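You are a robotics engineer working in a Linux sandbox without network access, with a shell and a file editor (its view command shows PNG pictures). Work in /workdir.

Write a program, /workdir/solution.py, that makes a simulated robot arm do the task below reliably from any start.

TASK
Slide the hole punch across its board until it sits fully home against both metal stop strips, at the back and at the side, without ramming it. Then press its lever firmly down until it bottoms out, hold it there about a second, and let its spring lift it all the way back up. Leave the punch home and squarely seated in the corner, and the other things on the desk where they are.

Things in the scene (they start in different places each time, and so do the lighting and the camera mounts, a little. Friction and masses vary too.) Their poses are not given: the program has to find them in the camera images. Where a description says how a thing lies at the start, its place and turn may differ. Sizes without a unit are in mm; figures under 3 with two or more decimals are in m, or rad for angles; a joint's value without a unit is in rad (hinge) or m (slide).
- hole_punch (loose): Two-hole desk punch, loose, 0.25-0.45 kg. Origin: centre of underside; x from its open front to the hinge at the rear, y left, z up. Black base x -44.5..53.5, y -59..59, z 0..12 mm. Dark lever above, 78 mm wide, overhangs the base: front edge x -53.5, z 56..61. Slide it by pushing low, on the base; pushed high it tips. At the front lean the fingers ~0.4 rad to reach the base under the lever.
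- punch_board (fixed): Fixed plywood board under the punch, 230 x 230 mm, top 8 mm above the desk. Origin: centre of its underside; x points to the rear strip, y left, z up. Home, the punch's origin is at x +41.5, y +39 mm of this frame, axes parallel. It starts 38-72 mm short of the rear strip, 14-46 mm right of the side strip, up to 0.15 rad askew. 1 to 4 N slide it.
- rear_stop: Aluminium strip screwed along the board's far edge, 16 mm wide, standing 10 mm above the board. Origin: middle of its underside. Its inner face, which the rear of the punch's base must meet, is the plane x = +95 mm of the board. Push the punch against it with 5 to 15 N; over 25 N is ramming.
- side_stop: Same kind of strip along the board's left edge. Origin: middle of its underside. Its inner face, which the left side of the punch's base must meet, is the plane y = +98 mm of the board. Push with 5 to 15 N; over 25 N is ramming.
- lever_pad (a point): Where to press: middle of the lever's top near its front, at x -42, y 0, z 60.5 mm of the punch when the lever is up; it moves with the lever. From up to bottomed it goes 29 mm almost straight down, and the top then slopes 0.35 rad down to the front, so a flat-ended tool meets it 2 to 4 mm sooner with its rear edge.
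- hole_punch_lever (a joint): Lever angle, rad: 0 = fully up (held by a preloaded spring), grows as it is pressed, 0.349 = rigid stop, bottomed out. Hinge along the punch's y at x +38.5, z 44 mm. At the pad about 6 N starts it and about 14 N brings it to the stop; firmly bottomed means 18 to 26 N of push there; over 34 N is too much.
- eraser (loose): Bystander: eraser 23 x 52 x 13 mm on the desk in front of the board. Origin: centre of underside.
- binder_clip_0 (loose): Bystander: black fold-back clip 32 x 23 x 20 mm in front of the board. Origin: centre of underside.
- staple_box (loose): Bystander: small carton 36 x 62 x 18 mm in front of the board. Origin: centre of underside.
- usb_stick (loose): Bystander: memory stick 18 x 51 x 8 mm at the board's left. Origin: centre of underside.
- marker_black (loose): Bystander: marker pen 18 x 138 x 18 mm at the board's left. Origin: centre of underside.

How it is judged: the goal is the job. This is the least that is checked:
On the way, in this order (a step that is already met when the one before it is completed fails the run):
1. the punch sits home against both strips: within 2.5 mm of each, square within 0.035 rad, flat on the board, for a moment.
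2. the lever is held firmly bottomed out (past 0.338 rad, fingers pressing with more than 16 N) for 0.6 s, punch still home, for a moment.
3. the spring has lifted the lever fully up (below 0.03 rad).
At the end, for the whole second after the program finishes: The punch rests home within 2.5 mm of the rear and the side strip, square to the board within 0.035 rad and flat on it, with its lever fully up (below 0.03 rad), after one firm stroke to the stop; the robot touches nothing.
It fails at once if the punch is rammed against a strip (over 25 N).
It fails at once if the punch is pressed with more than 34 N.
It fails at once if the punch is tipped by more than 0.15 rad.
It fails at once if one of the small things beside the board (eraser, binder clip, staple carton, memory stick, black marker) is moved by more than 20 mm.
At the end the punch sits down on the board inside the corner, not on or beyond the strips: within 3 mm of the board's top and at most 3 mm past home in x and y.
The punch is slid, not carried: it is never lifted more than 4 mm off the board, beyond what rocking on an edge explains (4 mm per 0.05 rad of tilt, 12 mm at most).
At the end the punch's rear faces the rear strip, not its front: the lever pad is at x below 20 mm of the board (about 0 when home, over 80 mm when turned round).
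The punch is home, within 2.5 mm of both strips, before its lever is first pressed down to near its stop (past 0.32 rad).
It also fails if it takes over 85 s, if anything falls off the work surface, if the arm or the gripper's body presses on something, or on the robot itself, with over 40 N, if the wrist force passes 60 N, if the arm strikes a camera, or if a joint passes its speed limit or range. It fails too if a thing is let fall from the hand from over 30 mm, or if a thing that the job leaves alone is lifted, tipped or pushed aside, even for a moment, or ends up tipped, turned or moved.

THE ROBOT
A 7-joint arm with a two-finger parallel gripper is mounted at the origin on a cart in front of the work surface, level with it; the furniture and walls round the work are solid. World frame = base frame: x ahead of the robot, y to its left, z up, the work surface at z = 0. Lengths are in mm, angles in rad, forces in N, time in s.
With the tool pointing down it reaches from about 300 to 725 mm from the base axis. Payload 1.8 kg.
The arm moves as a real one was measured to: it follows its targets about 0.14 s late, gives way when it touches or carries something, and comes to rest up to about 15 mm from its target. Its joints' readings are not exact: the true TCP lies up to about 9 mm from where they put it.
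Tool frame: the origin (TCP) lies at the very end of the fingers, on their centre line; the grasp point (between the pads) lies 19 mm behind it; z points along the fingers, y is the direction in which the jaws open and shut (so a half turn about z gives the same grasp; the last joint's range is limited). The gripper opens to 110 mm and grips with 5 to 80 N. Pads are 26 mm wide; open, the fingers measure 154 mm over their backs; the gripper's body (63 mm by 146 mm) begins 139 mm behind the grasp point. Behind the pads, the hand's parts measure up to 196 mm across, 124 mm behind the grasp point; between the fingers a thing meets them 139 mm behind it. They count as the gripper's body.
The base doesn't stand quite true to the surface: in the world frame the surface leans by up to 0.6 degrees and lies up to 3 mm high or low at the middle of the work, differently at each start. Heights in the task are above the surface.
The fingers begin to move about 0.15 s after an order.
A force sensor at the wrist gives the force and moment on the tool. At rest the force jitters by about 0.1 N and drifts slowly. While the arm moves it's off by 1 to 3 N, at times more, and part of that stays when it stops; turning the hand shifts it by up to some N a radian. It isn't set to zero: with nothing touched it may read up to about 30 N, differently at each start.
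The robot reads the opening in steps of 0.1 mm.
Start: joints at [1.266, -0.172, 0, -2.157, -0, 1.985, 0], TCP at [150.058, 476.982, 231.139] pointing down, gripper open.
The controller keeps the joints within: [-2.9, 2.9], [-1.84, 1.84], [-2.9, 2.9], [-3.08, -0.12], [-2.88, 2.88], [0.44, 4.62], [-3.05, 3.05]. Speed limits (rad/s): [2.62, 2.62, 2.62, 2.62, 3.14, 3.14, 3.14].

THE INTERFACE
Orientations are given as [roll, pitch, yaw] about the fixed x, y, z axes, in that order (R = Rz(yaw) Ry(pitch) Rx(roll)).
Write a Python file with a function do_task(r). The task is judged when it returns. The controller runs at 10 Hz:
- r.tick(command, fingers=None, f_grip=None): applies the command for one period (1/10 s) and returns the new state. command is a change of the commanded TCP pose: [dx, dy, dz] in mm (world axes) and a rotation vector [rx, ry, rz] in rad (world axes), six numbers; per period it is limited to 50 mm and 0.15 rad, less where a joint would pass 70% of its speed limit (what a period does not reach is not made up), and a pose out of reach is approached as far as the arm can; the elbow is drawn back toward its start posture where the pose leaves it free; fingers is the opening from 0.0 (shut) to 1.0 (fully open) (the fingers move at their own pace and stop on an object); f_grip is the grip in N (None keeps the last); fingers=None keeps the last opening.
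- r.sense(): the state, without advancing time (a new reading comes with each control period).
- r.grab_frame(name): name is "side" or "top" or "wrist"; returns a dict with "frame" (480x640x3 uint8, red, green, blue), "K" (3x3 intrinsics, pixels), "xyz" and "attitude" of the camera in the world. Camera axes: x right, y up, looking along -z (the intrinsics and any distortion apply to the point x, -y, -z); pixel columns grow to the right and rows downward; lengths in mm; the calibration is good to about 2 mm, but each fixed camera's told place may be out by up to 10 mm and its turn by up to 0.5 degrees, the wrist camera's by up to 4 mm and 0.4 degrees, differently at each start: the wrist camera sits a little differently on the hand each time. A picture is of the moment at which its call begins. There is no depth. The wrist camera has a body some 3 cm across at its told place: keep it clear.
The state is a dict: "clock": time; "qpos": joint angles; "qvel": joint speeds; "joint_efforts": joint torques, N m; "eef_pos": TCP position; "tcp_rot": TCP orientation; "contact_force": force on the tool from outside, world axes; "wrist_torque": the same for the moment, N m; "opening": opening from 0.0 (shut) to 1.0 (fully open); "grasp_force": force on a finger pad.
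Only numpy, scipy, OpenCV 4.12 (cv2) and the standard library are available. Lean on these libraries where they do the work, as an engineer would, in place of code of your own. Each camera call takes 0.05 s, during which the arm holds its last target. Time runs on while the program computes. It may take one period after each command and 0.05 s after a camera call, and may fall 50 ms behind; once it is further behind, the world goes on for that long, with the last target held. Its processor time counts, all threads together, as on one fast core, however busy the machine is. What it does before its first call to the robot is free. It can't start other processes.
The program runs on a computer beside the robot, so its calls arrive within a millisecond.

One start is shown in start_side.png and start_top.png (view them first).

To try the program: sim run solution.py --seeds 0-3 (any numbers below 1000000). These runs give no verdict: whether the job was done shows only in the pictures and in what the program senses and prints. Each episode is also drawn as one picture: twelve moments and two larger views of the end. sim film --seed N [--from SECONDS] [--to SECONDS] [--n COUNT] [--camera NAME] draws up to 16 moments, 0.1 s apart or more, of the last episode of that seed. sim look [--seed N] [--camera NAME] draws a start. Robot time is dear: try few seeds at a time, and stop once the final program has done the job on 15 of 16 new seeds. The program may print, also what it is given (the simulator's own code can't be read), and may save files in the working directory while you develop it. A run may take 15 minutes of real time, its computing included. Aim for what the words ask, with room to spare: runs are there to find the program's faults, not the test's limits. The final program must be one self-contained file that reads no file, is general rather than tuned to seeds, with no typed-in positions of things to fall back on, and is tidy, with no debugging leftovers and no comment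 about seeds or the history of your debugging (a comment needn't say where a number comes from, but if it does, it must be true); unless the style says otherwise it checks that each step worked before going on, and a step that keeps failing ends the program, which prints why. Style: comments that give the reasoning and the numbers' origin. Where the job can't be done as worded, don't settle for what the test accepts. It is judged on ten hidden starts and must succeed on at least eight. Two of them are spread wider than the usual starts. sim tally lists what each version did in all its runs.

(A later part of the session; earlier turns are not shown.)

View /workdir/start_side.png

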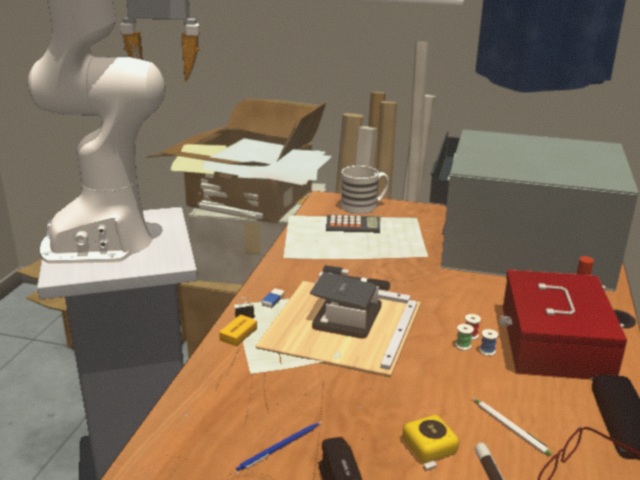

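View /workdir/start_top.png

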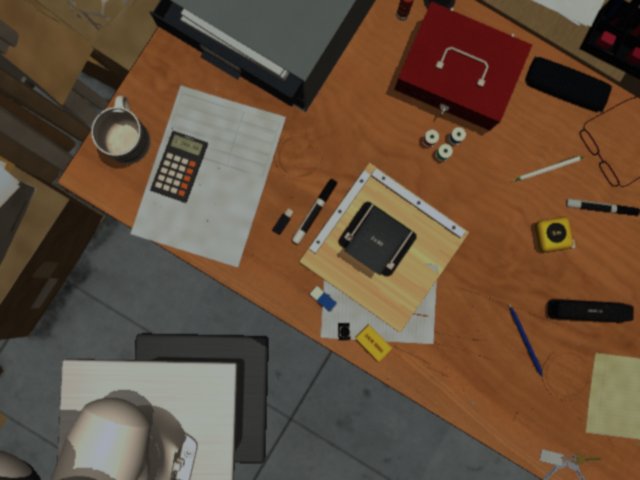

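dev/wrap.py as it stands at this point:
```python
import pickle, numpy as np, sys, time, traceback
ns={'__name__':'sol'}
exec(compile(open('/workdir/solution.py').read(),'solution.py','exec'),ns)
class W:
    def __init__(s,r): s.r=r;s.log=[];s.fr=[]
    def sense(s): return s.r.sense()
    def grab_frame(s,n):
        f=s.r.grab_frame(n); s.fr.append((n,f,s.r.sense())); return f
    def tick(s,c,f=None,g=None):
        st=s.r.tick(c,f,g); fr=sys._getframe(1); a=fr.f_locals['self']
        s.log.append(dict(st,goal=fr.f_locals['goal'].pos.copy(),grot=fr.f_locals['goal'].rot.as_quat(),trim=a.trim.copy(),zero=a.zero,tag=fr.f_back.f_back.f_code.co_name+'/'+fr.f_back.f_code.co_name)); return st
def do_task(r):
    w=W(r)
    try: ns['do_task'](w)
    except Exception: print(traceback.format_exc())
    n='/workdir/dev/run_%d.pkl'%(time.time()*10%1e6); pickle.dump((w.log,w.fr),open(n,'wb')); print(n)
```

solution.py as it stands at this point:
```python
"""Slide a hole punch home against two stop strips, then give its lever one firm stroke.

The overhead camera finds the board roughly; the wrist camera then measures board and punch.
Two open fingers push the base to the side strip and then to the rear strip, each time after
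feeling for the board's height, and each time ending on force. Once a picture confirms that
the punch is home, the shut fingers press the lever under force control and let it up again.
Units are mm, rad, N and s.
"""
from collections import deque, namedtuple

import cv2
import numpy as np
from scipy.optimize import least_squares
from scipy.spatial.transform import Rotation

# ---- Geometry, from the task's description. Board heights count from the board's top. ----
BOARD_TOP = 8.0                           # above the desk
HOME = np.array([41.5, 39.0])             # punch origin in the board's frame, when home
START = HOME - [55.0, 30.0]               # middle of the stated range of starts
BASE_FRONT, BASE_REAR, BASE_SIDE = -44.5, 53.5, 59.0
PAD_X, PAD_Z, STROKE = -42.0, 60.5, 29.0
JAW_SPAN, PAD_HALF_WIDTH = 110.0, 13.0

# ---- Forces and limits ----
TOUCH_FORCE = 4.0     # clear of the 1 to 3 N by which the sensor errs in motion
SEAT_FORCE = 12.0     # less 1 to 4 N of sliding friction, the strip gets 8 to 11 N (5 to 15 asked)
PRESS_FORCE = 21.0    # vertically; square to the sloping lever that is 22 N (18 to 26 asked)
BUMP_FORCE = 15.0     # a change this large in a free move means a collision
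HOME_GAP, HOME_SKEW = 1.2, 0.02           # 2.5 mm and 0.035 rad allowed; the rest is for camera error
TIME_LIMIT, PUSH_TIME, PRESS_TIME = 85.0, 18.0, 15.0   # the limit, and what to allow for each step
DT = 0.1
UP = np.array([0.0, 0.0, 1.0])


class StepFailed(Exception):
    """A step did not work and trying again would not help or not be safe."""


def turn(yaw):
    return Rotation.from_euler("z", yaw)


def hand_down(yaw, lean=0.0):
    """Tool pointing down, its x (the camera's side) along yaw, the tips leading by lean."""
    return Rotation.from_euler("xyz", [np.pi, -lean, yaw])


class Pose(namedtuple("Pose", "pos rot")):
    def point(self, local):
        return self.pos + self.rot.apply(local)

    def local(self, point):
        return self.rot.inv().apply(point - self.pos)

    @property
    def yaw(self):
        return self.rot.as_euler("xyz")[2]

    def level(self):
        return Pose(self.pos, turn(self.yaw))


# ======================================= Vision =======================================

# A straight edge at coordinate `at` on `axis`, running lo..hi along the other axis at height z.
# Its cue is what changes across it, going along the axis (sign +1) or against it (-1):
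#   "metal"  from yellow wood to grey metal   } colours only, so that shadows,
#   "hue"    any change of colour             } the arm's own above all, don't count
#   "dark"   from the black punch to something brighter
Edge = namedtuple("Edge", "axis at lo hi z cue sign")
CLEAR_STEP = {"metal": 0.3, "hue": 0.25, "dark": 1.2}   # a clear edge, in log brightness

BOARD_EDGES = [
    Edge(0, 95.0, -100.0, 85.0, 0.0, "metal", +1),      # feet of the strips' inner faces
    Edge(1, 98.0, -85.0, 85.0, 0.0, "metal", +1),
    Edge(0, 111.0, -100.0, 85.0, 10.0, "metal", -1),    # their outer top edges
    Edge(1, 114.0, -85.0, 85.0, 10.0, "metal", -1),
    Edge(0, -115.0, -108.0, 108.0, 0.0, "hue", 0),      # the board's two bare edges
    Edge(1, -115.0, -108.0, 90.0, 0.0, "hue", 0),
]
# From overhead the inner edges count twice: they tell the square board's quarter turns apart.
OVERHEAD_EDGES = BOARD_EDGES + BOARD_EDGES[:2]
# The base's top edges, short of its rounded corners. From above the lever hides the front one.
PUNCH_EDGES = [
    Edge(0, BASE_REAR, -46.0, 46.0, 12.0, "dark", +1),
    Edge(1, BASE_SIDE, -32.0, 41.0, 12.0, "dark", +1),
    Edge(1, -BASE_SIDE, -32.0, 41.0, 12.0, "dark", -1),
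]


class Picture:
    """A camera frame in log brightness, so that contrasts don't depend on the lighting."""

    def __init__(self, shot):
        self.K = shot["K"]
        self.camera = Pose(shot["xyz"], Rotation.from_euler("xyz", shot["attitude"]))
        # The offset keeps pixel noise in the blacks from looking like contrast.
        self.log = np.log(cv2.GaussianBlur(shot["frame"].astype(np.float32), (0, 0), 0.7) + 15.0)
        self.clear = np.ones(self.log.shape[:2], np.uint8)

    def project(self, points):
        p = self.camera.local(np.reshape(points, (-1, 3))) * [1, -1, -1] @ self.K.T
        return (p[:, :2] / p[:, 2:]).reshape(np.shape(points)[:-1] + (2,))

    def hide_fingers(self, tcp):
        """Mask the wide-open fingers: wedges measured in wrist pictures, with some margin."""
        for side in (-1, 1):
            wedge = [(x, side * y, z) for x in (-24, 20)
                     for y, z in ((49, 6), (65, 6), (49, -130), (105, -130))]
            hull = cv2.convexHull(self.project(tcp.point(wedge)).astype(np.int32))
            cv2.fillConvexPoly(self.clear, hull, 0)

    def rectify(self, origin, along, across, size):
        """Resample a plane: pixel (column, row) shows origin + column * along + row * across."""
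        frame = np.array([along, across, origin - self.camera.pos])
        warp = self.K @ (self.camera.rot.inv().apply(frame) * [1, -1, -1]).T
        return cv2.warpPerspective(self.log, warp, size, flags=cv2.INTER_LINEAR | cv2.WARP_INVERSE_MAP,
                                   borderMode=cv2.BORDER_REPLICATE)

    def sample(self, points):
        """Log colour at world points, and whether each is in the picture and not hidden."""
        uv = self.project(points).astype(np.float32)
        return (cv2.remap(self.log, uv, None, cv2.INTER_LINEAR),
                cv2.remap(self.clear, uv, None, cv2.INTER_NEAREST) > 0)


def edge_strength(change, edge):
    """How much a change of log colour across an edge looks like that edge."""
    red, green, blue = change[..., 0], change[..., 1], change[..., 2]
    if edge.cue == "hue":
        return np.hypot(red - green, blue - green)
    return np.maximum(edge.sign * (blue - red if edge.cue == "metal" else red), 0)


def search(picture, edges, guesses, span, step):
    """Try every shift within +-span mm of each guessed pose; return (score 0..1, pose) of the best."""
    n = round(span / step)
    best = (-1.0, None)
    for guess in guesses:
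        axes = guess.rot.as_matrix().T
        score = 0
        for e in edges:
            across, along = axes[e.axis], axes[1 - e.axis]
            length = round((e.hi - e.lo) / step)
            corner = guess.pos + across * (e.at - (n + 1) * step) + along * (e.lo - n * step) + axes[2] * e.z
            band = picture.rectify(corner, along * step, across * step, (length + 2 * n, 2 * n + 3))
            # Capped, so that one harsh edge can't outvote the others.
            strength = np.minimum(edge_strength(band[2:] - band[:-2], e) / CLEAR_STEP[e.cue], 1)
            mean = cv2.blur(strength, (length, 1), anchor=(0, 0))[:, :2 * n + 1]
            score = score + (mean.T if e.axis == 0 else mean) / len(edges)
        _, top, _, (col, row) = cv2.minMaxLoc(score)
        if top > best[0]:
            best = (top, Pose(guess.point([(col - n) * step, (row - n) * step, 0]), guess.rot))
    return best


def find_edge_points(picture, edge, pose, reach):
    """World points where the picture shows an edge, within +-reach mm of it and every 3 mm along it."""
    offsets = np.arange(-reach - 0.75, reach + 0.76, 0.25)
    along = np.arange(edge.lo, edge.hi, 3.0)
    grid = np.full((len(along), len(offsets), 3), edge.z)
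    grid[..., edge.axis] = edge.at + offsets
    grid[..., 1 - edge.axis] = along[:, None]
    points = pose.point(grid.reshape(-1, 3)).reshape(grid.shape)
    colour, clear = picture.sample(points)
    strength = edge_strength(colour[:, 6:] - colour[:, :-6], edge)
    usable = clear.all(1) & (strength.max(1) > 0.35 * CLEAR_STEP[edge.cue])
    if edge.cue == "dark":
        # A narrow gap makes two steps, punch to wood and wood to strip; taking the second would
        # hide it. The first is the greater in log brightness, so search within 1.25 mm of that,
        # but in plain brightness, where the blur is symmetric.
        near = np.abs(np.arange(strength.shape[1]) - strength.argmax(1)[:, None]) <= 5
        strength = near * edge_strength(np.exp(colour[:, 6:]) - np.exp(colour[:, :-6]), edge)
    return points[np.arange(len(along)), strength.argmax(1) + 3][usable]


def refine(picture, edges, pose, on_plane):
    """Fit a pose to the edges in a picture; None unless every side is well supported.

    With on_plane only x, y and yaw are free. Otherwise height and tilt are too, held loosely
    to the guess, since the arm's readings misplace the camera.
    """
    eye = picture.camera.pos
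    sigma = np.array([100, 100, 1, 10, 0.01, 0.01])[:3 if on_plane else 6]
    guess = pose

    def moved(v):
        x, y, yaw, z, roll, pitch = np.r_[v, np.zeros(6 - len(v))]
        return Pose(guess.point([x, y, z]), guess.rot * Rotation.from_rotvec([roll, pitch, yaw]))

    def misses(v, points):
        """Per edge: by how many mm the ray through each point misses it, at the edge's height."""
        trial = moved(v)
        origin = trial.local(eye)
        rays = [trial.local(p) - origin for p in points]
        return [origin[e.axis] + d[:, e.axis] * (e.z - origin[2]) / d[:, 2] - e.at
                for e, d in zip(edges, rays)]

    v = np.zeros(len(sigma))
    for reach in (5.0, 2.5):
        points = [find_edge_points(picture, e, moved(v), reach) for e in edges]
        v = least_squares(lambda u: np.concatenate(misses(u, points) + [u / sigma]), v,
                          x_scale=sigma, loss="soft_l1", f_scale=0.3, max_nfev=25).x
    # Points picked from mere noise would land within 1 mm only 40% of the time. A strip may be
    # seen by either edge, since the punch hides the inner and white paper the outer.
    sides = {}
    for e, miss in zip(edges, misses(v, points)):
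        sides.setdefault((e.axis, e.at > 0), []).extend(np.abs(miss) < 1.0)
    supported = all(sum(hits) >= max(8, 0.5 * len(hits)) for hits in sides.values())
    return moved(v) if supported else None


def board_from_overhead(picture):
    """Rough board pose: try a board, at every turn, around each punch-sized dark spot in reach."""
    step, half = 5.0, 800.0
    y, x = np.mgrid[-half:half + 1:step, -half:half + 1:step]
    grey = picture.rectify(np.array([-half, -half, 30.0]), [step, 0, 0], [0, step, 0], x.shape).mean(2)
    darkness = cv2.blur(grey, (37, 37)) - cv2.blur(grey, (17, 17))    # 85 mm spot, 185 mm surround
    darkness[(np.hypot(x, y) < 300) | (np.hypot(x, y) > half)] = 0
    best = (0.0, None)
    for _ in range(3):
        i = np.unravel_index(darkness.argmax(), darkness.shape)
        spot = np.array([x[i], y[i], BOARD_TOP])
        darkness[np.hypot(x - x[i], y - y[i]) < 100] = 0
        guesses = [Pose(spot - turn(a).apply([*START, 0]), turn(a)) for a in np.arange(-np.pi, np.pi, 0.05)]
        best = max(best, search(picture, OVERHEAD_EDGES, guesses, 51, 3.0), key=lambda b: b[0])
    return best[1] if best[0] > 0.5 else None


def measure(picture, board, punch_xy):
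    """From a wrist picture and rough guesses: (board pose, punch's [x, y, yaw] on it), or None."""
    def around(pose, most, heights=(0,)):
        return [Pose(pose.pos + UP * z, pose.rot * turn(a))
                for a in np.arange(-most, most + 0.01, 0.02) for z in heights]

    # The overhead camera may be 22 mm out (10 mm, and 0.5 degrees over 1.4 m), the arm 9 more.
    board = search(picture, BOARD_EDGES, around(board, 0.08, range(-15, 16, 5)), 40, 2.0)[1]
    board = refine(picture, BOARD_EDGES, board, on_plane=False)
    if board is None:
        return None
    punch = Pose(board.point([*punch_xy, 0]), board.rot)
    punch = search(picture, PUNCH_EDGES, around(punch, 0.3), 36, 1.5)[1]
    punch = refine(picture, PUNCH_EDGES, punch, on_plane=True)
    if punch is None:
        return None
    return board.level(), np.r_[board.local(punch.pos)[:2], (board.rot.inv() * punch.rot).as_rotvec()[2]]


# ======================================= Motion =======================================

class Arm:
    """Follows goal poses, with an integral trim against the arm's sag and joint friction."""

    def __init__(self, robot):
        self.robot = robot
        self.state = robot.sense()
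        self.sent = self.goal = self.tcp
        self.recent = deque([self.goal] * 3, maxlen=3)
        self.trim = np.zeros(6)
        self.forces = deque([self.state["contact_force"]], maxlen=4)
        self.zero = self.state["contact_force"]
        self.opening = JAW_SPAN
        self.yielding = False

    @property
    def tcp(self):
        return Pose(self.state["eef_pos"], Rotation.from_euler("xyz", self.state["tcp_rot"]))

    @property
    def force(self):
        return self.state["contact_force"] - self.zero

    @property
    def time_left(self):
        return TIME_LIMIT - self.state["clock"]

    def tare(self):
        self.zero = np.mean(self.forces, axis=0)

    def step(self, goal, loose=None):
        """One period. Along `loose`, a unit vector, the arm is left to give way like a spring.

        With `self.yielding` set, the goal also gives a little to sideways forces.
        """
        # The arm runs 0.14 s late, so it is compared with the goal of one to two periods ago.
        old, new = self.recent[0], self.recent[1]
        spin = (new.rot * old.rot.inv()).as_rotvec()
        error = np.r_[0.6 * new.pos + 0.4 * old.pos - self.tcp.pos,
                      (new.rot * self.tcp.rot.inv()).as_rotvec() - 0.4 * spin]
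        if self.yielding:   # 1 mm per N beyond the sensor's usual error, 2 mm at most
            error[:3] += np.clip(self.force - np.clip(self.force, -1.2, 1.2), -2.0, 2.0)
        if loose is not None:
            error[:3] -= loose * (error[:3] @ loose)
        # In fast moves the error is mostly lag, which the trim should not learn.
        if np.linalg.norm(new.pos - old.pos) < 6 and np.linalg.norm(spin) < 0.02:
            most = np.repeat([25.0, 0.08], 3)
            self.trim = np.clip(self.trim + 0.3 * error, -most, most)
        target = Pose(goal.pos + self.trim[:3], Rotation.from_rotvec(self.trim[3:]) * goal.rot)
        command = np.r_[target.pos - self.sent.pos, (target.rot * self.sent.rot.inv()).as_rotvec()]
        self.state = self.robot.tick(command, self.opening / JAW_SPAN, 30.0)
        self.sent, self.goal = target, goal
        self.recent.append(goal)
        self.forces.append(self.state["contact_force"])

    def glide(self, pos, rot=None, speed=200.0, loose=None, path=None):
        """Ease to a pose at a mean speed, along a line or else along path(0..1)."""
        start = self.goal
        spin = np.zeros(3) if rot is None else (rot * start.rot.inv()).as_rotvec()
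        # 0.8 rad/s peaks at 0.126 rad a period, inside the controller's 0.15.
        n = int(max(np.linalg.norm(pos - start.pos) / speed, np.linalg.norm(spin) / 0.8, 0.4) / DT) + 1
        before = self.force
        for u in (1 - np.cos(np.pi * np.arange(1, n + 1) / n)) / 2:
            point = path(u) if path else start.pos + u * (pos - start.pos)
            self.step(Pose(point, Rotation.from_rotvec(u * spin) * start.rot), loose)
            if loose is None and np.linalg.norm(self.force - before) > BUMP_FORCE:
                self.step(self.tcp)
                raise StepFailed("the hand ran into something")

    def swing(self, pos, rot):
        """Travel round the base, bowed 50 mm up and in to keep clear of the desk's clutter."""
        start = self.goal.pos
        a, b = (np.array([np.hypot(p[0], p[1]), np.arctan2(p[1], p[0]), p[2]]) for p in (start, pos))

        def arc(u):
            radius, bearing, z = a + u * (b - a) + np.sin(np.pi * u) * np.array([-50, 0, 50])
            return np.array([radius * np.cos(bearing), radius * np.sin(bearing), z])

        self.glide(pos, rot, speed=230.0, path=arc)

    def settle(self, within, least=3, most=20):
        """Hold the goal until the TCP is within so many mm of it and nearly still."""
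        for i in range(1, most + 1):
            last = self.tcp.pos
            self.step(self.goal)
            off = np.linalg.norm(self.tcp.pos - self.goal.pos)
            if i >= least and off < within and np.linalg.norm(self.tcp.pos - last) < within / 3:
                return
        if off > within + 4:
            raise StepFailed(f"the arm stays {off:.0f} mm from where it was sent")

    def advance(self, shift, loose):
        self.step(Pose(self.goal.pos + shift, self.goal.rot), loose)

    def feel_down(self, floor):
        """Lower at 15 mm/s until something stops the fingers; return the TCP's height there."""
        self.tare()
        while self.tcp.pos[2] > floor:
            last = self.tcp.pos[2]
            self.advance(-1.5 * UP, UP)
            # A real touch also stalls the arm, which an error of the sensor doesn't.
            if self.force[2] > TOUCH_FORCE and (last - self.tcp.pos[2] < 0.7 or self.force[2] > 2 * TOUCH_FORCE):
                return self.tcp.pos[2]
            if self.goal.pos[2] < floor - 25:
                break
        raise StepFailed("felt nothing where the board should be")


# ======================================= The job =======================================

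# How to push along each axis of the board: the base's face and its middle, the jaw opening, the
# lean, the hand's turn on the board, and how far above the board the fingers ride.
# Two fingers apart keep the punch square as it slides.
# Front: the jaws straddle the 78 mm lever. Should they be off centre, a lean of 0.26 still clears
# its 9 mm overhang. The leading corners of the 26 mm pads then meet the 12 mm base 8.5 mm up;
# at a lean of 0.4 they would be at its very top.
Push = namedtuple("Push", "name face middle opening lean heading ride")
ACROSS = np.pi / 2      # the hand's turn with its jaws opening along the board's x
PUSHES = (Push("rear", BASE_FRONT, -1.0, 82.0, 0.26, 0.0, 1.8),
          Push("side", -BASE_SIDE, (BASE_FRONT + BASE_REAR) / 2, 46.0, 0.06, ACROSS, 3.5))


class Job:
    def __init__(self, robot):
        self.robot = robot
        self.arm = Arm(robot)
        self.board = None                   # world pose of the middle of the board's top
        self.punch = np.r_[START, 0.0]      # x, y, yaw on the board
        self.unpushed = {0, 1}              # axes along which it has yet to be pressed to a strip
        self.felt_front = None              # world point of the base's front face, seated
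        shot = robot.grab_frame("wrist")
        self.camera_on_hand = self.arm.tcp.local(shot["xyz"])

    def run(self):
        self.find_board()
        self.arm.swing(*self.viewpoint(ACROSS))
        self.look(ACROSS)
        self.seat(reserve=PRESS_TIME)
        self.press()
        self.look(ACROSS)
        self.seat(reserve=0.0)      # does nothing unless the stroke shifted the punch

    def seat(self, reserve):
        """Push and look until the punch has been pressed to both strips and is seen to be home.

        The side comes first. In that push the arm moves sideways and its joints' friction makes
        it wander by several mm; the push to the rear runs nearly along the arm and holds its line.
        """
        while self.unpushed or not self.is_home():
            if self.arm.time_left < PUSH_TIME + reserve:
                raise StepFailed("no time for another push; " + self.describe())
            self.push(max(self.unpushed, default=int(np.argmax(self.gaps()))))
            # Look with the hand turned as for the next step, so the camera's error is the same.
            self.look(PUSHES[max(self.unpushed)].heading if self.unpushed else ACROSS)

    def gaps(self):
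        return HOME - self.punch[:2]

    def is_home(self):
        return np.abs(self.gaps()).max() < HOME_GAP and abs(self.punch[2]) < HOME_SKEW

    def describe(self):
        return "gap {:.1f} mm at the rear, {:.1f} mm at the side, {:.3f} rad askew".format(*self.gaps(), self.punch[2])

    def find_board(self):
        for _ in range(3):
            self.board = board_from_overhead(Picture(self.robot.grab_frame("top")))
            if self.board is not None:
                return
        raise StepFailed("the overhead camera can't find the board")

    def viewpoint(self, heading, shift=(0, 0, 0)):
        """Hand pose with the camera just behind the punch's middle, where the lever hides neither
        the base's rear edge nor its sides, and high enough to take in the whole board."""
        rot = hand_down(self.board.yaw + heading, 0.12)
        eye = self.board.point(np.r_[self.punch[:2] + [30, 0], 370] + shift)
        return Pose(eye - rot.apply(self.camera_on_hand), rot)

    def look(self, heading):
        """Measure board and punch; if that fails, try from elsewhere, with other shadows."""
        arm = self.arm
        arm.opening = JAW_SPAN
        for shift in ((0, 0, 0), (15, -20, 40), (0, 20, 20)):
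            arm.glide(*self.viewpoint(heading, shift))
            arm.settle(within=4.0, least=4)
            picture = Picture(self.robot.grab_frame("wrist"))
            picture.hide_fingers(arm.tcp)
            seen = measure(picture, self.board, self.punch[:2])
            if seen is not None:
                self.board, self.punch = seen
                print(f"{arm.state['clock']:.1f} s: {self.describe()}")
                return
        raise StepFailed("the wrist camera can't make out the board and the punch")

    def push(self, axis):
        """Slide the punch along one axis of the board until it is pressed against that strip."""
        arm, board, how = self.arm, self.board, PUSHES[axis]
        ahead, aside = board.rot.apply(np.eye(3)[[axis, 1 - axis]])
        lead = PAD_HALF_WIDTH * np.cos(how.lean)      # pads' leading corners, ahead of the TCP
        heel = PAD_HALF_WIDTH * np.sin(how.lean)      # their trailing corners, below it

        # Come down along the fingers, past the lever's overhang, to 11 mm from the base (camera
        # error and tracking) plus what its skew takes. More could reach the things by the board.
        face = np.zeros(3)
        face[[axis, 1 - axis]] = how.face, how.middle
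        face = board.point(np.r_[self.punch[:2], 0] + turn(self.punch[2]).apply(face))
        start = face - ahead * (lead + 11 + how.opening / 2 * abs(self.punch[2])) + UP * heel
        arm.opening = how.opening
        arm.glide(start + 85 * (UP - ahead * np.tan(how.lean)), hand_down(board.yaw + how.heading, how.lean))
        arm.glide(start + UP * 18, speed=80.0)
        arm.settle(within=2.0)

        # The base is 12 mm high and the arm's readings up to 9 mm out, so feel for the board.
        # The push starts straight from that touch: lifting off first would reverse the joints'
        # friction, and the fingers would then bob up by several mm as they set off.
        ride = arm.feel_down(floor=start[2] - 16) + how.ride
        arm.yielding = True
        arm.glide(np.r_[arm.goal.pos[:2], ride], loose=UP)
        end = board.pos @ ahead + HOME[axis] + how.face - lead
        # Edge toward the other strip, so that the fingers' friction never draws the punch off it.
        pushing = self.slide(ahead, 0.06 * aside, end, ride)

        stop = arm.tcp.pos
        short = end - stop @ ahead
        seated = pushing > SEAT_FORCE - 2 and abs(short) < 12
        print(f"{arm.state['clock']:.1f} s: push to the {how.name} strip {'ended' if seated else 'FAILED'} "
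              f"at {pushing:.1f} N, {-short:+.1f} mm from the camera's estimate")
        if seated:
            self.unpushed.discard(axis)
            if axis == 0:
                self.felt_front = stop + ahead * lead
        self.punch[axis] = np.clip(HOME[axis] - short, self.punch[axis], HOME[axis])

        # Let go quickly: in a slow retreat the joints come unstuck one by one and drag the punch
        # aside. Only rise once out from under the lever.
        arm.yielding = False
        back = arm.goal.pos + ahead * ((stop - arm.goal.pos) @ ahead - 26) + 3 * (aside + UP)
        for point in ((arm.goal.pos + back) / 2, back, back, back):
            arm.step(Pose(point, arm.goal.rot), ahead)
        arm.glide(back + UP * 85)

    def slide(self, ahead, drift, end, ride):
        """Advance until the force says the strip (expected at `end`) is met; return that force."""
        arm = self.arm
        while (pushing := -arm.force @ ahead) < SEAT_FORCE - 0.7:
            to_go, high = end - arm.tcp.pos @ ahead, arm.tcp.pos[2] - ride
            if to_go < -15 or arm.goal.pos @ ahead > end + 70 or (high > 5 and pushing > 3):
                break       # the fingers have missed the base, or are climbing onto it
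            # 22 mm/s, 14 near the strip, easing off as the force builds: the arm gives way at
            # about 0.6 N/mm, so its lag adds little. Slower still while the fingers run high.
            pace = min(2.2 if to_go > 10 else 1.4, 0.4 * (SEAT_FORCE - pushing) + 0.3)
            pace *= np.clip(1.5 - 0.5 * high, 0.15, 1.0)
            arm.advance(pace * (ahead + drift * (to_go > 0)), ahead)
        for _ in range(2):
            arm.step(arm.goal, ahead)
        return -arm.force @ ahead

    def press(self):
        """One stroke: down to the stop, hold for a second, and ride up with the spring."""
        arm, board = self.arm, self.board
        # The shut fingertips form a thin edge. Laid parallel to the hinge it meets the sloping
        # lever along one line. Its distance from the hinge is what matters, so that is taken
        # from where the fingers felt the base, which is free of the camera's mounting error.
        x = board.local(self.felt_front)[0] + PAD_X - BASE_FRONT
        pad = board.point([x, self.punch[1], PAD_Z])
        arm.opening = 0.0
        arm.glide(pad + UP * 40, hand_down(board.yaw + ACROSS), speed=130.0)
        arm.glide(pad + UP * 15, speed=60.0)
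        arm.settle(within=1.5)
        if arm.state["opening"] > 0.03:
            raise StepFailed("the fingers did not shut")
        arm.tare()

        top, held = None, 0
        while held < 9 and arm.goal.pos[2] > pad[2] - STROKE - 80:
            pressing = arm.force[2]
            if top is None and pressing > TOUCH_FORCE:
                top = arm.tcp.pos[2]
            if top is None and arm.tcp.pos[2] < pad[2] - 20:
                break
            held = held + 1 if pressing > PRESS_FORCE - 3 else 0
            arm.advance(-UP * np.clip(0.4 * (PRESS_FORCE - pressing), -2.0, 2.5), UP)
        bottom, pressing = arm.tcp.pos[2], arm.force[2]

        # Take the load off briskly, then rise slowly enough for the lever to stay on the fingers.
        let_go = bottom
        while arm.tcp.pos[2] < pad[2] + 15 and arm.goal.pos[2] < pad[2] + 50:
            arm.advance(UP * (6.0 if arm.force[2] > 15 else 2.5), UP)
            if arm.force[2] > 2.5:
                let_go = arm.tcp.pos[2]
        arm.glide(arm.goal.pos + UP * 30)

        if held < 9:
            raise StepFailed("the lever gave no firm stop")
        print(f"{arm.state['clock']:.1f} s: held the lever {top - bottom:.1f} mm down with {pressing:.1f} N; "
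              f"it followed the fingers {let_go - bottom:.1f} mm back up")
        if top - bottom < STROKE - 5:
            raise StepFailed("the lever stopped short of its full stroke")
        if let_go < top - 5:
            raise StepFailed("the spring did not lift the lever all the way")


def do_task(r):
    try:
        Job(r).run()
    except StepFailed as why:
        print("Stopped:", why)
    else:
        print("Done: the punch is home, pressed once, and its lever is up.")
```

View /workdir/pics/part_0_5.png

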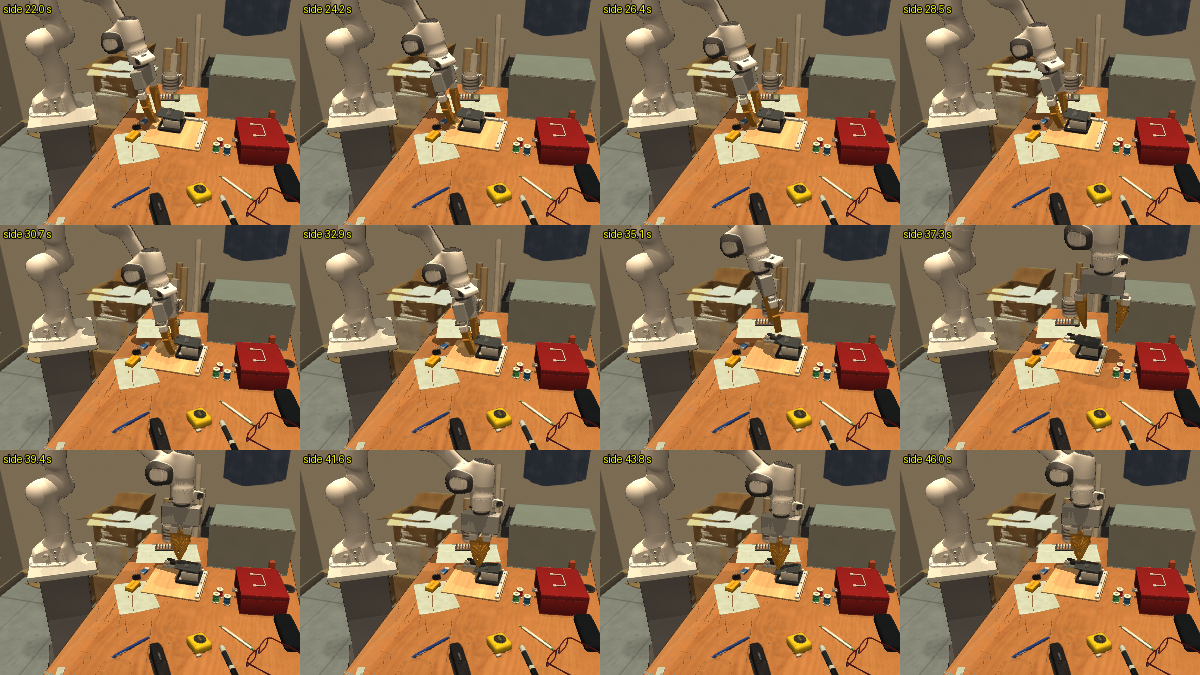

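```bash
cd /workdir; python3 - <<'E'
s=open('solution.py').read()
def rep(a,b):
    global s
    assert s.count(a)==1,a
    s=s.replace(a,b)
rep("        arm.yielding = True\n","")
rep("        arm.yielding = False\n","")
rep("        self.yielding = False\n","")
rep(" + 3 * (aside + UP)"," + 2 * UP")
rep('''def step(self, goal, loose=None):''','''def step(self, goal, loose=None, yielding=False):''')
rep("With `self.yielding` set, the goal also gives a little to sideways forces.","With `yielding`, the goal also gives a little to forces across that direction.")
rep("if self.yielding:  ","if yielding:  ")
rep('''    def advance(self, shift, loose):
        self.step(Pose(self.goal.pos + shift, self.goal.rot), loose)''','''    def advance(self, shift, loose, yielding=False):
        self.step(Pose(self.goal.pos + shift, self.goal.rot), loose, yielding)''')
rep('''            arm.advance(pace * (ahead + drift * (to_go > 0)), ahead)''','''            # Under load, yield across the push, so as not to pin the punch down or lift it.
            arm.advance(pace * (ahead + drift * (to_go > 0)), ahead, yielding=pushing > 3)''')
rep("85.0, 18.0, 15.0","85.0, 17.0, 13.0")
open('solution.py','w').write(s)
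E
sim run dev/wrap.py --seeds 3,8,9,10 | grep -v drawn; python3 dev/sum.py 4; sed -n '1,45p;215,600p' solution.py
```

```text
seed 3: ran (50.86 s, 0.66 s of it while the program computed)
  peaks (forces smoothed over 0.04 s; joint_speed as a share of its limit): {'wrist_N': 22.24, 'joint_speed': 0.49}
  printed:
    5.8 s: gap 68.7 mm at the rear, 32.7 mm at the side, -0.101 rad askew
    17.0 s: push to the side strip ended at 11.2 N, +1.7 mm from the camera's estimate
    20.8 s: gap 74.4 mm at the rear, 0.4 mm at the side, -0.001 rad askew
    34.4 s: push to the rear strip ended at 12.9 N, +1.3 mm from the camera's estimate
    38.2 s: gap 0.1 mm at the rear, 0.4 mm at the side, 0.001 rad askew
    48.0 s: held the lever 28.4 mm down with 20.6 N; it followed the fingers 28.4 mm back up
    49.4 s: gap 0.1 mm at the rear, 0.3 mm at the side, 0.000 rad askew
    Done: the punch is home, pressed once, and its lever is up.
    /workdir/dev/run_157217.pkl
seed 8: ran (49.15 s, 0.75 s of it while the program computed)
  peaks (forces smoothed over 0.04 s; joint_speed as a share of its limit): {'wrist_N': 22.04, 'joint_speed': 0.43}
  printed:
    5.7 s: gap 42.4 mm at the rear, 33.8 mm at the side, -0.037 rad askew
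    16.4 s: push to the side strip ended at 11.4 N, +3.0 mm from the camera's estimate
    20.2 s: gap 42.0 mm at the rear, 0.3 mm at the side, -0.006 rad askew
    32.4 s: push to the rear strip ended at 12.1 N, +2.8 mm from the camera's estimate
    36.2 s: gap 0.1 mm at the rear, 0.7 mm at the side, 0.004 rad askew
    46.3 s: held the lever 28.3 mm down with 20.9 N; it followed the fingers 27.9 mm back up
    47.7 s: gap 0.1 mm at the rear, 0.6 mm at the side, 0.006 rad askew
    Done: the punch is home, pressed once, and its lever is up.
    /workdir/dev/run_157214.pkl
seed 9: ran (47.39 s, 0.69 s of it while the program computed)
  peaks (forces smoothed over 0.04 s; joint_speed as a share of its limit): {'wrist_N': 22.56, 'joint_speed': 0.45}
  printed:
    5.5 s: gap 48.0 mm at the rear, 17.2 mm at the side, 0.123 rad askew
    14.6 s: push to the side strip ended at 11.3 N, +0.7 mm from the camera's estimate
    18.4 s: gap 46.6 mm at the rear, -0.1 mm at the side, -0.002 rad askew
    31.0 s: push to the rear strip ended at 11.6 N, +0.9 mm from the camera's estimate
    34.8 s: gap -0.1 mm at the rear, 0.2 mm at the side, 0.002 rad askew
    44.5 s: held the lever 28.5 mm down with 20.5 N; it followed the fingers 28.1 mm back up
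    45.9 s: gap -0.2 mm at the rear, 0.2 mm at the side, 0.003 rad askew
    Done: the punch is home, pressed once, and its lever is up.
    /workdir/dev/run_157222.pkl
seed 10: ran (50.83 s, 0.73 s of it while the program computed)
  peaks (forces smoothed over 0.04 s; joint_speed as a share of its limit): {'wrist_N': 23.11, 'joint_speed': 0.42}
  printed:
    5.8 s: gap 54.7 mm at the rear, 41.9 mm at the side, 0.103 rad askew
    18.7 s: push to the side strip ended at 11.4 N, +3.4 mm from the camera's estimate
    22.1 s: gap 49.5 mm at the rear, 0.0 mm at the side, -0.003 rad askew
    34.8 s: push to the rear strip ended at 12.2 N, +4.0 mm from the camera's estimate
    38.6 s: gap 0.1 mm at the rear, 0.3 mm at the side, 0.001 rad askew
    48.0 s: held the lever 28.5 mm down with 20.5 N; it followed the fingers 28.7 mm back up
    49.4 s: gap 0.1 mm at the rear, 0.3 mm at the side, 0.003 rad askew
    Done: the punch is home, pressed once, and its lever is up.
    /workdir/dev/run_157225.pkl
4 run
157214.pkl [ 405. -383.   14.] dtop [ 7. -1.  6.] yaw -0.38 q4 -2.79 q7 -2.21 frames 6
   touch at [  0.1 -78.   -1. ] from 17.6
   slide dz [-1.4 -1.3 -1.8 -1.4  0.8  0.6  0.4  0.2  0.2  0.2  0.2  0.2  0.2  0.2  0.2] 
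     Fz [-0. -0.  0. -1. -1.  1.  0.  0.  0.  0. -0. -1. -1. -1. -1.] Fend [  1.2 -11.3  -0.5] midF [ 0.1 -1.3  0.2]
   touch at [-71.1  40.3  -0.1] from 19.7
   slide dz [ 2.7  3.2  0.7 -0.6 -0.4 -0.3 -0.1 -0.1 -0.1 -0.3 -0.3 -0.2 -0.1 -0.1 -0. ] 
     Fz [-0. -0.  0.  1.  1.  1.  0.  0. -0.  2.  3.  3.  3.  3.  2.] Fend [-11.4  -2.3   2.5] midF [-1.5 -0.4  0.2]
   press [ 0.4 38.9 30. ] [-7.1  1.5 21.1] t>18: 12 x range -0.5 1.4
157217.pkl [ 401. -443.   12.] dtop [6. 3. 4.] yaw -0.44 q4 -2.74 q7 -2.23 frames 6
   touch at [-27.7 -79.9  -2.6] from 18.1
   slide dz [-3.3 -2.7 -1.7  0.9  0.8  0.3 -0.1  0.1  0.1  0.1  0.1  0.1  0.1  0.1  0.1] 
     Fz [ 3.  1. -0. -0.  1.  1.  0.  0.  0.  0. -0. -0. -1. -0. -0.] Fend [ -0.9 -11.4  -0.2] midF [-0.1 -1.3  0.5]
   touch at [-101.8   38.2   -1.7] from 19.3
   slide dz [ 2.1  3.2  1.2 -0.6 -0.3 -0.1 -0.   0.1  0.1  0.2  0.2  0.2  0.2  0.2  0.2  0.3  0.4  0.4] 
     Fz [-0. -0. -0.  1.  0.  1.  0.  1.  1.  2.  1.  2.  2.  3.  4.  4.  3.  3.] Fend [-11.7  -2.6   2.9] midF [-1.5 -0.6  0.9]
   press [-0.2 38.8 29.6] [-8.   2.7 20.8] t>18: 12 x range -1.3 5.9
157222.pkl [ 482. -340.   13.] dtop [-0. -6.  5.] yaw -0.37 q4 -2.71 q7 -2.06 frames 6
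   touch at [  5.3 -63.1  -1.5] from 19.6
   slide dz [-2.6 -2.7 -1.4  0.3  0.7  0.5  0.3  0.3  0.3  0.3  0.3  0.3] 
     Fz [ 0.  0. -0. -1. -0.  1.  1.  1.  1.  1.  1.  1.] Fend [ -3.1 -11.3   1.1] midF [-0.4 -1.4 -0. ]
   touch at [-76.6  36.5  -0.4] from 19.1
   slide dz [ 3.4  3.1  0.2 -0.7 -0.5 -0.3 -0.2 -0.1 -0.1 -0.4 -0.4 -0.3 -0.3 -0.2 -0.1] 
     Fz [-0. -0.  0.  1.  1.  0.  0. -0.  0.  1.  2.  3.  3.  3.  2.] Fend [-11.4  -2.4   2.5] midF [-1.1 -0.5  0.2]
   press [-2.7 38.7 29. ] [-8.9  1.1 20.8] t>18: 12 x range -3.7 4.9
157225.pkl [ 398. -407.   12.] dtop [ 2. -9.  4.] yaw -0.59 q4 -2.78 q7 -2.06 frames 6
   touch at [ -4.7 -86.8   1.7] from 19.3
   slide dz [ 3.6  3.  -0.1 -2.8 -2.8 -1.6  0.7  0.6  0.5  0.3  0.2  0.2  0.2  0.2  0.2  0.2] 
     Fz [ 0.  0.  0.  1.  0. -1. -0.  0.  1.  0.  1.  1.  1.  1.  1.  1.] Fend [ -1.2 -11.5   0.8] midF [-0.4 -0.9 -0.1]
   touch at [-78.8  42.3   3.6] from 19.6
   slide dz [ 3.8  3.3 -0.1 -0.2 -0.5 -0.5 -0.3 -0.1 -0.1 -0.  -0.4 -0.5 -0.5 -0.4 -0.3 -0.3 -0.2] 
     Fz [ 0. -0. -1.  0.  0. -1. -1. -1. -0. -0.  1.  2.  3.  3.  3.  2.  2.] Fend [-11.4  -0.9   2. ] midF [-1.1 -0.5 -0.5]
   press [ 2.5 38.7 32.8] [-9.9  1.1 20.7] t>18: 12 x range 1.4 11.7
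"""Slide a hole punch home against two stop strips, then give its lever one firm stroke.

The overhead camera finds the board roughly; the wrist camera then measures board and punch.
Two open fingers push the base to the side strip and then to the rear strip, each time after
feeling for the board's height, and each time ending on force. Once a picture confirms that
the punch is home, the shut fingers press the lever under force control and let it up again.
Units are mm, rad, N and s.
"""
from collections import deque, namedtuple

import cv2
import numpy as np
from scipy.optimize import least_squares
from scipy.spatial.transform import Rotation

# ---- Geometry, from the task's description. Board heights count from the board's top. ----
BOARD_TOP = 8.0                           # above the desk
HOME = np.array([41.5, 39.0])             # punch origin in the board's frame, when home
START = HOME - [55.0, 30.0]               # middle of the stated range of starts
BASE_FRONT, BASE_REAR, BASE_SIDE = -44.5, 53.5, 59.0
PAD_X, PAD_Z, STROKE = -42.0, 60.5, 29.0
JAW_SPAN, PAD_HALF_WIDTH = 110.0, 13.0

# ---- Forces and limits ----
TOUCH_FORCE = 4.0     # clear of the 1 to 3 N by which the sensor errs in motion
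SEAT_FORCE = 12.0     # less 1 to 4 N of sliding friction, the strip gets 8 to 11 N (5 to 15 asked)
PRESS_FORCE = 21.0    # vertically; square to the sloping lever that is 22 N (18 to 26 asked)
BUMP_FORCE = 15.0     # a change this large in a free move means a collision
HOME_GAP, HOME_SKEW = 1.2, 0.02           # 2.5 mm and 0.035 rad allowed; the rest is for camera error
TIME_LIMIT, PUSH_TIME, PRESS_TIME = 85.0, 17.0, 13.0   # the limit, and what to allow for each step
DT = 0.1
UP = np.array([0.0, 0.0, 1.0])


class StepFailed(Exception):
    """A step did not work and trying again would not help or not be safe."""


def turn(yaw):
    return Rotation.from_euler("z", yaw)


def hand_down(yaw, lean=0.0):
    """Tool pointing down, its x (the camera's side) along yaw, the tips leading by lean."""
    return Rotation.from_euler("xyz", [np.pi, -lean, yaw])
    step, half = 5.0, 800.0
    y, x = np.mgrid[-half:half + 1:step, -half:half + 1:step]
    grey = picture.rectify(np.array([-half, -half, 30.0]), [step, 0, 0], [0, step, 0], x.shape).mean(2)
    darkness = cv2.blur(grey, (37, 37)) - cv2.blur(grey, (17, 17))    # 85 mm spot, 185 mm surround
    darkness[(np.hypot(x, y) < 300) | (np.hypot(x, y) > half)] = 0
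    best = (0.0, None)
    for _ in range(3):
        i = np.unravel_index(darkness.argmax(), darkness.shape)
        spot = np.array([x[i], y[i], BOARD_TOP])
        darkness[np.hypot(x - x[i], y - y[i]) < 100] = 0
        guesses = [Pose(spot - turn(a).apply([*START, 0]), turn(a)) for a in np.arange(-np.pi, np.pi, 0.05)]
        best = max(best, search(picture, OVERHEAD_EDGES, guesses, 51, 3.0), key=lambda b: b[0])
    return best[1] if best[0] > 0.5 else None


def measure(picture, board, punch_xy):
    """From a wrist picture and rough guesses: (board pose, punch's [x, y, yaw] on it), or None."""
    def around(pose, most, heights=(0,)):
        return [Pose(pose.pos + UP * z, pose.rot * turn(a))
                for a in np.arange(-most, most + 0.01, 0.02) for z in heights]

    # The overhead camera may be 22 mm out (10 mm, and 0.5 degrees over 1.4 m), the arm 9 more.
    board = search(picture, BOARD_EDGES, around(board, 0.08, range(-15, 16, 5)), 40, 2.0)[1]
    board = refine(picture, BOARD_EDGES, board, on_plane=False)
    if board is None:
        return None
    punch = Pose(board.point([*punch_xy, 0]), board.rot)
    punch = search(picture, PUNCH_EDGES, around(punch, 0.3), 36, 1.5)[1]
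    punch = refine(picture, PUNCH_EDGES, punch, on_plane=True)
    if punch is None:
        return None
    return board.level(), np.r_[board.local(punch.pos)[:2], (board.rot.inv() * punch.rot).as_rotvec()[2]]


# ======================================= Motion =======================================

class Arm:
    """Follows goal poses, with an integral trim against the arm's sag and joint friction."""

    def __init__(self, robot):
        self.robot = robot
        self.state = robot.sense()
        self.sent = self.goal = self.tcp
        self.recent = deque([self.goal] * 3, maxlen=3)
        self.trim = np.zeros(6)
        self.forces = deque([self.state["contact_force"]], maxlen=4)
        self.zero = self.state["contact_force"]
        self.opening = JAW_SPAN

    @property
    def tcp(self):
        return Pose(self.state["eef_pos"], Rotation.from_euler("xyz", self.state["tcp_rot"]))

    @property
    def force(self):
        return self.state["contact_force"] - self.zero

    @property
    def time_left(self):
        return TIME_LIMIT - self.state["clock"]

    def tare(self):
        self.zero = np.mean(self.forces, axis=0)

    def step(self, goal, loose=None, yielding=False):
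        """One period. Along `loose`, a unit vector, the arm is left to give way like a spring.

        With `yielding`, the goal also gives a little to forces across that direction.
        """
        # The arm runs 0.14 s late, so it is compared with the goal of one to two periods ago.
        old, new = self.recent[0], self.recent[1]
        spin = (new.rot * old.rot.inv()).as_rotvec()
        error = np.r_[0.6 * new.pos + 0.4 * old.pos - self.tcp.pos,
                      (new.rot * self.tcp.rot.inv()).as_rotvec() - 0.4 * spin]
        if yielding:   # 1 mm per N beyond the sensor's usual error, 2 mm at most
            error[:3] += np.clip(self.force - np.clip(self.force, -1.2, 1.2), -2.0, 2.0)
        if loose is not None:
            error[:3] -= loose * (error[:3] @ loose)
        # In fast moves the error is mostly lag, which the trim should not learn.
        if np.linalg.norm(new.pos - old.pos) < 6 and np.linalg.norm(spin) < 0.02:
            most = np.repeat([25.0, 0.08], 3)
            self.trim = np.clip(self.trim + 0.3 * error, -most, most)
        target = Pose(goal.pos + self.trim[:3], Rotation.from_rotvec(self.trim[3:]) * goal.rot)
        command = np.r_[target.pos - self.sent.pos, (target.rot * self.sent.rot.inv()).as_rotvec()]
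        self.state = self.robot.tick(command, self.opening / JAW_SPAN, 30.0)
        self.sent, self.goal = target, goal
        self.recent.append(goal)
        self.forces.append(self.state["contact_force"])

    def glide(self, pos, rot=None, speed=200.0, loose=None, path=None):
        """Ease to a pose at a mean speed, along a line or else along path(0..1)."""
        start = self.goal
        spin = np.zeros(3) if rot is None else (rot * start.rot.inv()).as_rotvec()
        # 0.8 rad/s peaks at 0.126 rad a period, inside the controller's 0.15.
        n = int(max(np.linalg.norm(pos - start.pos) / speed, np.linalg.norm(spin) / 0.8, 0.4) / DT) + 1
        before = self.force
        for u in (1 - np.cos(np.pi * np.arange(1, n + 1) / n)) / 2:
            point = path(u) if path else start.pos + u * (pos - start.pos)
            self.step(Pose(point, Rotation.from_rotvec(u * spin) * start.rot), loose)
            if loose is None and np.linalg.norm(self.force - before) > BUMP_FORCE:
                self.step(self.tcp)
                raise StepFailed("the hand ran into something")

    def swing(self, pos, rot):
        """Travel round the base, bowed 50 mm up and in to keep clear of the desk's clutter."""
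        start = self.goal.pos
        a, b = (np.array([np.hypot(p[0], p[1]), np.arctan2(p[1], p[0]), p[2]]) for p in (start, pos))

        def arc(u):
            radius, bearing, z = a + u * (b - a) + np.sin(np.pi * u) * np.array([-50, 0, 50])
            return np.array([radius * np.cos(bearing), radius * np.sin(bearing), z])

        self.glide(pos, rot, speed=230.0, path=arc)

    def settle(self, within, least=3, most=20):
        """Hold the goal until the TCP is within so many mm of it and nearly still."""
        for i in range(1, most + 1):
            last = self.tcp.pos
            self.step(self.goal)
            off = np.linalg.norm(self.tcp.pos - self.goal.pos)
            if i >= least and off < within and np.linalg.norm(self.tcp.pos - last) < within / 3:
                return
        if off > within + 4:
            raise StepFailed(f"the arm stays {off:.0f} mm from where it was sent")

    def advance(self, shift, loose, yielding=False):
        self.step(Pose(self.goal.pos + shift, self.goal.rot), loose, yielding)

    def feel_down(self, floor):
        """Lower at 15 mm/s until something stops the fingers; return the TCP's height there."""
        self.tare()
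        while self.tcp.pos[2] > floor:
            last = self.tcp.pos[2]
            self.advance(-1.5 * UP, UP)
            # A real touch also stalls the arm, which an error of the sensor doesn't.
            if self.force[2] > TOUCH_FORCE and (last - self.tcp.pos[2] < 0.7 or self.force[2] > 2 * TOUCH_FORCE):
                return self.tcp.pos[2]
            if self.goal.pos[2] < floor - 25:
                break
        raise StepFailed("felt nothing where the board should be")


# ======================================= The job =======================================

# How to push along each axis of the board: the base's face and its middle, the jaw opening, the
# lean, the hand's turn on the board, and how far above the board the fingers ride.
# Two fingers apart keep the punch square as it slides.
# Front: the jaws straddle the 78 mm lever. Should they be off centre, a lean of 0.26 still clears
# its 9 mm overhang. The leading corners of the 26 mm pads then meet the 12 mm base 8.5 mm up;
# at a lean of 0.4 they would be at its very top.
Push = namedtuple("Push", "name face middle opening lean heading ride")
ACROSS = np.pi / 2      # the hand's turn with its jaws opening along the board's x
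PUSHES = (Push("rear", BASE_FRONT, -1.0, 82.0, 0.26, 0.0, 1.8),
          Push("side", -BASE_SIDE, (BASE_FRONT + BASE_REAR) / 2, 46.0, 0.06, ACROSS, 3.5))


class Job:
    def __init__(self, robot):
        self.robot = robot
        self.arm = Arm(robot)
        self.board = None                   # world pose of the middle of the board's top
        self.punch = np.r_[START, 0.0]      # x, y, yaw on the board
        self.unpushed = {0, 1}              # axes along which it has yet to be pressed to a strip
        self.felt_front = None              # world point of the base's front face, seated
        shot = robot.grab_frame("wrist")
        self.camera_on_hand = self.arm.tcp.local(shot["xyz"])

    def run(self):
        self.find_board()
        self.arm.swing(*self.viewpoint(ACROSS))
        self.look(ACROSS)
        self.seat(reserve=PRESS_TIME)
        self.press()
        self.look(ACROSS)
        self.seat(reserve=0.0)      # does nothing unless the stroke shifted the punch

    def seat(self, reserve):
        """Push and look until the punch has been pressed to both strips and is seen to be home.

        The side comes first. In that push the arm moves sideways and its joints' friction makes
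        it wander by several mm; the push to the rear runs nearly along the arm and holds its line.
        """
        while self.unpushed or not self.is_home():
            if self.arm.time_left < PUSH_TIME + reserve:
                raise StepFailed("no time for another push; " + self.describe())
            self.push(max(self.unpushed, default=int(np.argmax(self.gaps()))))
            # Look with the hand turned as for the next step, so the camera's error is the same.
            self.look(PUSHES[max(self.unpushed)].heading if self.unpushed else ACROSS)

    def gaps(self):
        return HOME - self.punch[:2]

    def is_home(self):
        return np.abs(self.gaps()).max() < HOME_GAP and abs(self.punch[2]) < HOME_SKEW

    def describe(self):
        return "gap {:.1f} mm at the rear, {:.1f} mm at the side, {:.3f} rad askew".format(*self.gaps(), self.punch[2])

    def find_board(self):
        for _ in range(3):
            self.board = board_from_overhead(Picture(self.robot.grab_frame("top")))
            if self.board is not None:
                return
        raise StepFailed("the overhead camera can't find the board")

    def viewpoint(self, heading, shift=(0, 0, 0)):
        """Hand pose with the camera just behind the punch's middle, where the lever hides neither
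        the base's rear edge nor its sides, and high enough to take in the whole board."""
        rot = hand_down(self.board.yaw + heading, 0.12)
        eye = self.board.point(np.r_[self.punch[:2] + [30, 0], 370] + shift)
        return Pose(eye - rot.apply(self.camera_on_hand), rot)

    def look(self, heading):
        """Measure board and punch; if that fails, try from elsewhere, with other shadows."""
        arm = self.arm
        arm.opening = JAW_SPAN
        for shift in ((0, 0, 0), (15, -20, 40), (0, 20, 20)):
            arm.glide(*self.viewpoint(heading, shift))
            arm.settle(within=4.0, least=4)
            picture = Picture(self.robot.grab_frame("wrist"))
            picture.hide_fingers(arm.tcp)
            seen = measure(picture, self.board, self.punch[:2])
            if seen is not None:
                self.board, self.punch = seen
                print(f"{arm.state['clock']:.1f} s: {self.describe()}")
                return
        raise StepFailed("the wrist camera can't make out the board and the punch")

    def push(self, axis):
        """Slide the punch along one axis of the board until it is pressed against that strip."""
        arm, board, how = self.arm, self.board, PUSHES[axis]
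        ahead, aside = board.rot.apply(np.eye(3)[[axis, 1 - axis]])
        lead = PAD_HALF_WIDTH * np.cos(how.lean)      # pads' leading corners, ahead of the TCP
        heel = PAD_HALF_WIDTH * np.sin(how.lean)      # their trailing corners, below it

        # Come down along the fingers, past the lever's overhang, to 11 mm from the base (camera
        # error and tracking) plus what its skew takes. More could reach the things by the board.
        face = np.zeros(3)
        face[[axis, 1 - axis]] = how.face, how.middle
        face = board.point(np.r_[self.punch[:2], 0] + turn(self.punch[2]).apply(face))
        start = face - ahead * (lead + 11 + how.opening / 2 * abs(self.punch[2])) + UP * heel
        arm.opening = how.opening
        arm.glide(start + 85 * (UP - ahead * np.tan(how.lean)), hand_down(board.yaw + how.heading, how.lean))
        arm.glide(start + UP * 18, speed=80.0)
        arm.settle(within=2.0)

        # The base is 12 mm high and the arm's readings up to 9 mm out, so feel for the board.
        # The push starts straight from that touch: lifting off first would reverse the joints'
        # friction, and the fingers would then bob up by several mm as they set off.
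        ride = arm.feel_down(floor=start[2] - 16) + how.ride
        arm.glide(np.r_[arm.goal.pos[:2], ride], loose=UP)
        end = board.pos @ ahead + HOME[axis] + how.face - lead
        # Edge toward the other strip, so that the fingers' friction never draws the punch off it.
        pushing = self.slide(ahead, 0.06 * aside, end, ride)

        stop = arm.tcp.pos
        short = end - stop @ ahead
        seated = pushing > SEAT_FORCE - 2 and abs(short) < 12
        print(f"{arm.state['clock']:.1f} s: push to the {how.name} strip {'ended' if seated else 'FAILED'} "
              f"at {pushing:.1f} N, {-short:+.1f} mm from the camera's estimate")
        if seated:
            self.unpushed.discard(axis)
            if axis == 0:
                self.felt_front = stop + ahead * lead
        self.punch[axis] = np.clip(HOME[axis] - short, self.punch[axis], HOME[axis])

        # Let go quickly: in a slow retreat the joints come unstuck one by one and drag the punch
        # aside. Only rise once out from under the lever.
        back = arm.goal.pos + ahead * ((stop - arm.goal.pos) @ ahead - 26) + 2 * UP
        for point in ((arm.goal.pos + back) / 2, back, back, back):
            arm.step(Pose(point, arm.goal.rot), ahead)
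        arm.glide(back + UP * 85)

    def slide(self, ahead, drift, end, ride):
        """Advance until the force says the strip (expected at `end`) is met; return that force."""
        arm = self.arm
        while (pushing := -arm.force @ ahead) < SEAT_FORCE - 0.7:
            to_go, high = end - arm.tcp.pos @ ahead, arm.tcp.pos[2] - ride
            if to_go < -15 or arm.goal.pos @ ahead > end + 70 or (high > 5 and pushing > 3):
                break       # the fingers have missed the base, or are climbing onto it
            # 22 mm/s, 14 near the strip, easing off as the force builds: the arm gives way at
            # about 0.6 N/mm, so its lag adds little. Slower still while the fingers run high.
            pace = min(2.2 if to_go > 10 else 1.4, 0.4 * (SEAT_FORCE - pushing) + 0.3)
            pace *= np.clip(1.5 - 0.5 * high, 0.15, 1.0)
            # Under load, yield across the push, so as not to pin the punch down or lift it.
            arm.advance(pace * (ahead + drift * (to_go > 0)), ahead, yielding=pushing > 3)
        for _ in range(2):
            arm.step(arm.goal, ahead)
        return -arm.force @ ahead

    def press(self):
        """One stroke: down to the stop, hold for a second, and ride up with the spring."""
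        arm, board = self.arm, self.board
        # The shut fingertips form a thin edge. Laid parallel to the hinge it meets the sloping
        # lever along one line. Its distance from the hinge is what matters, so that is taken
        # from where the fingers felt the base, which is free of the camera's mounting error.
        x = board.local(self.felt_front)[0] + PAD_X - BASE_FRONT
        pad = board.point([x, self.punch[1], PAD_Z])
        arm.opening = 0.0
        arm.glide(pad + UP * 40, hand_down(board.yaw + ACROSS), speed=130.0)
        arm.glide(pad + UP * 15, speed=60.0)
        arm.settle(within=1.5)
        if arm.state["opening"] > 0.03:
            raise StepFailed("the fingers did not shut")
        arm.tare()

        top, held = None, 0
        while held < 9 and arm.goal.pos[2] > pad[2] - STROKE - 80:
            pressing = arm.force[2]
            if top is None and pressing > TOUCH_FORCE:
                top = arm.tcp.pos[2]
            if top is None and arm.tcp.pos[2] < pad[2] - 20:
                break
            held = held + 1 if pressing > PRESS_FORCE - 3 else 0
            arm.advance(-UP * np.clip(0.4 * (PRESS_FORCE - pressing), -2.0, 2.5), UP)
        bottom, pressing = arm.tcp.pos[2], arm.force[2]

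        # Take the load off briskly, then rise slowly enough for the lever to stay on the fingers.
        let_go = bottom
        while arm.tcp.pos[2] < pad[2] + 15 and arm.goal.pos[2] < pad[2] + 50:
            arm.advance(UP * (6.0 if arm.force[2] > 15 else 2.5), UP)
            if arm.force[2] > 2.5:
                let_go = arm.tcp.pos[2]
        arm.glide(arm.goal.pos + UP * 30)

        if held < 9:
            raise StepFailed("the lever gave no firm stop")
        print(f"{arm.state['clock']:.1f} s: held the lever {top - bottom:.1f} mm down with {pressing:.1f} N; "
              f"it followed the fingers {let_go - bottom:.1f} mm back up")
        if top - bottom < STROKE - 5:
            raise StepFailed("the lever stopped short of its full stroke")
        if let_go < top - 5:
            raise StepFailed("the spring did not lift the lever all the way")


def do_task(r):
    try:
        Job(r).run()
    except StepFailed as why:
        print("Stopped:", why)
    else:
        print("Done: the punch is home, pressed once, and its lever is up.")
```

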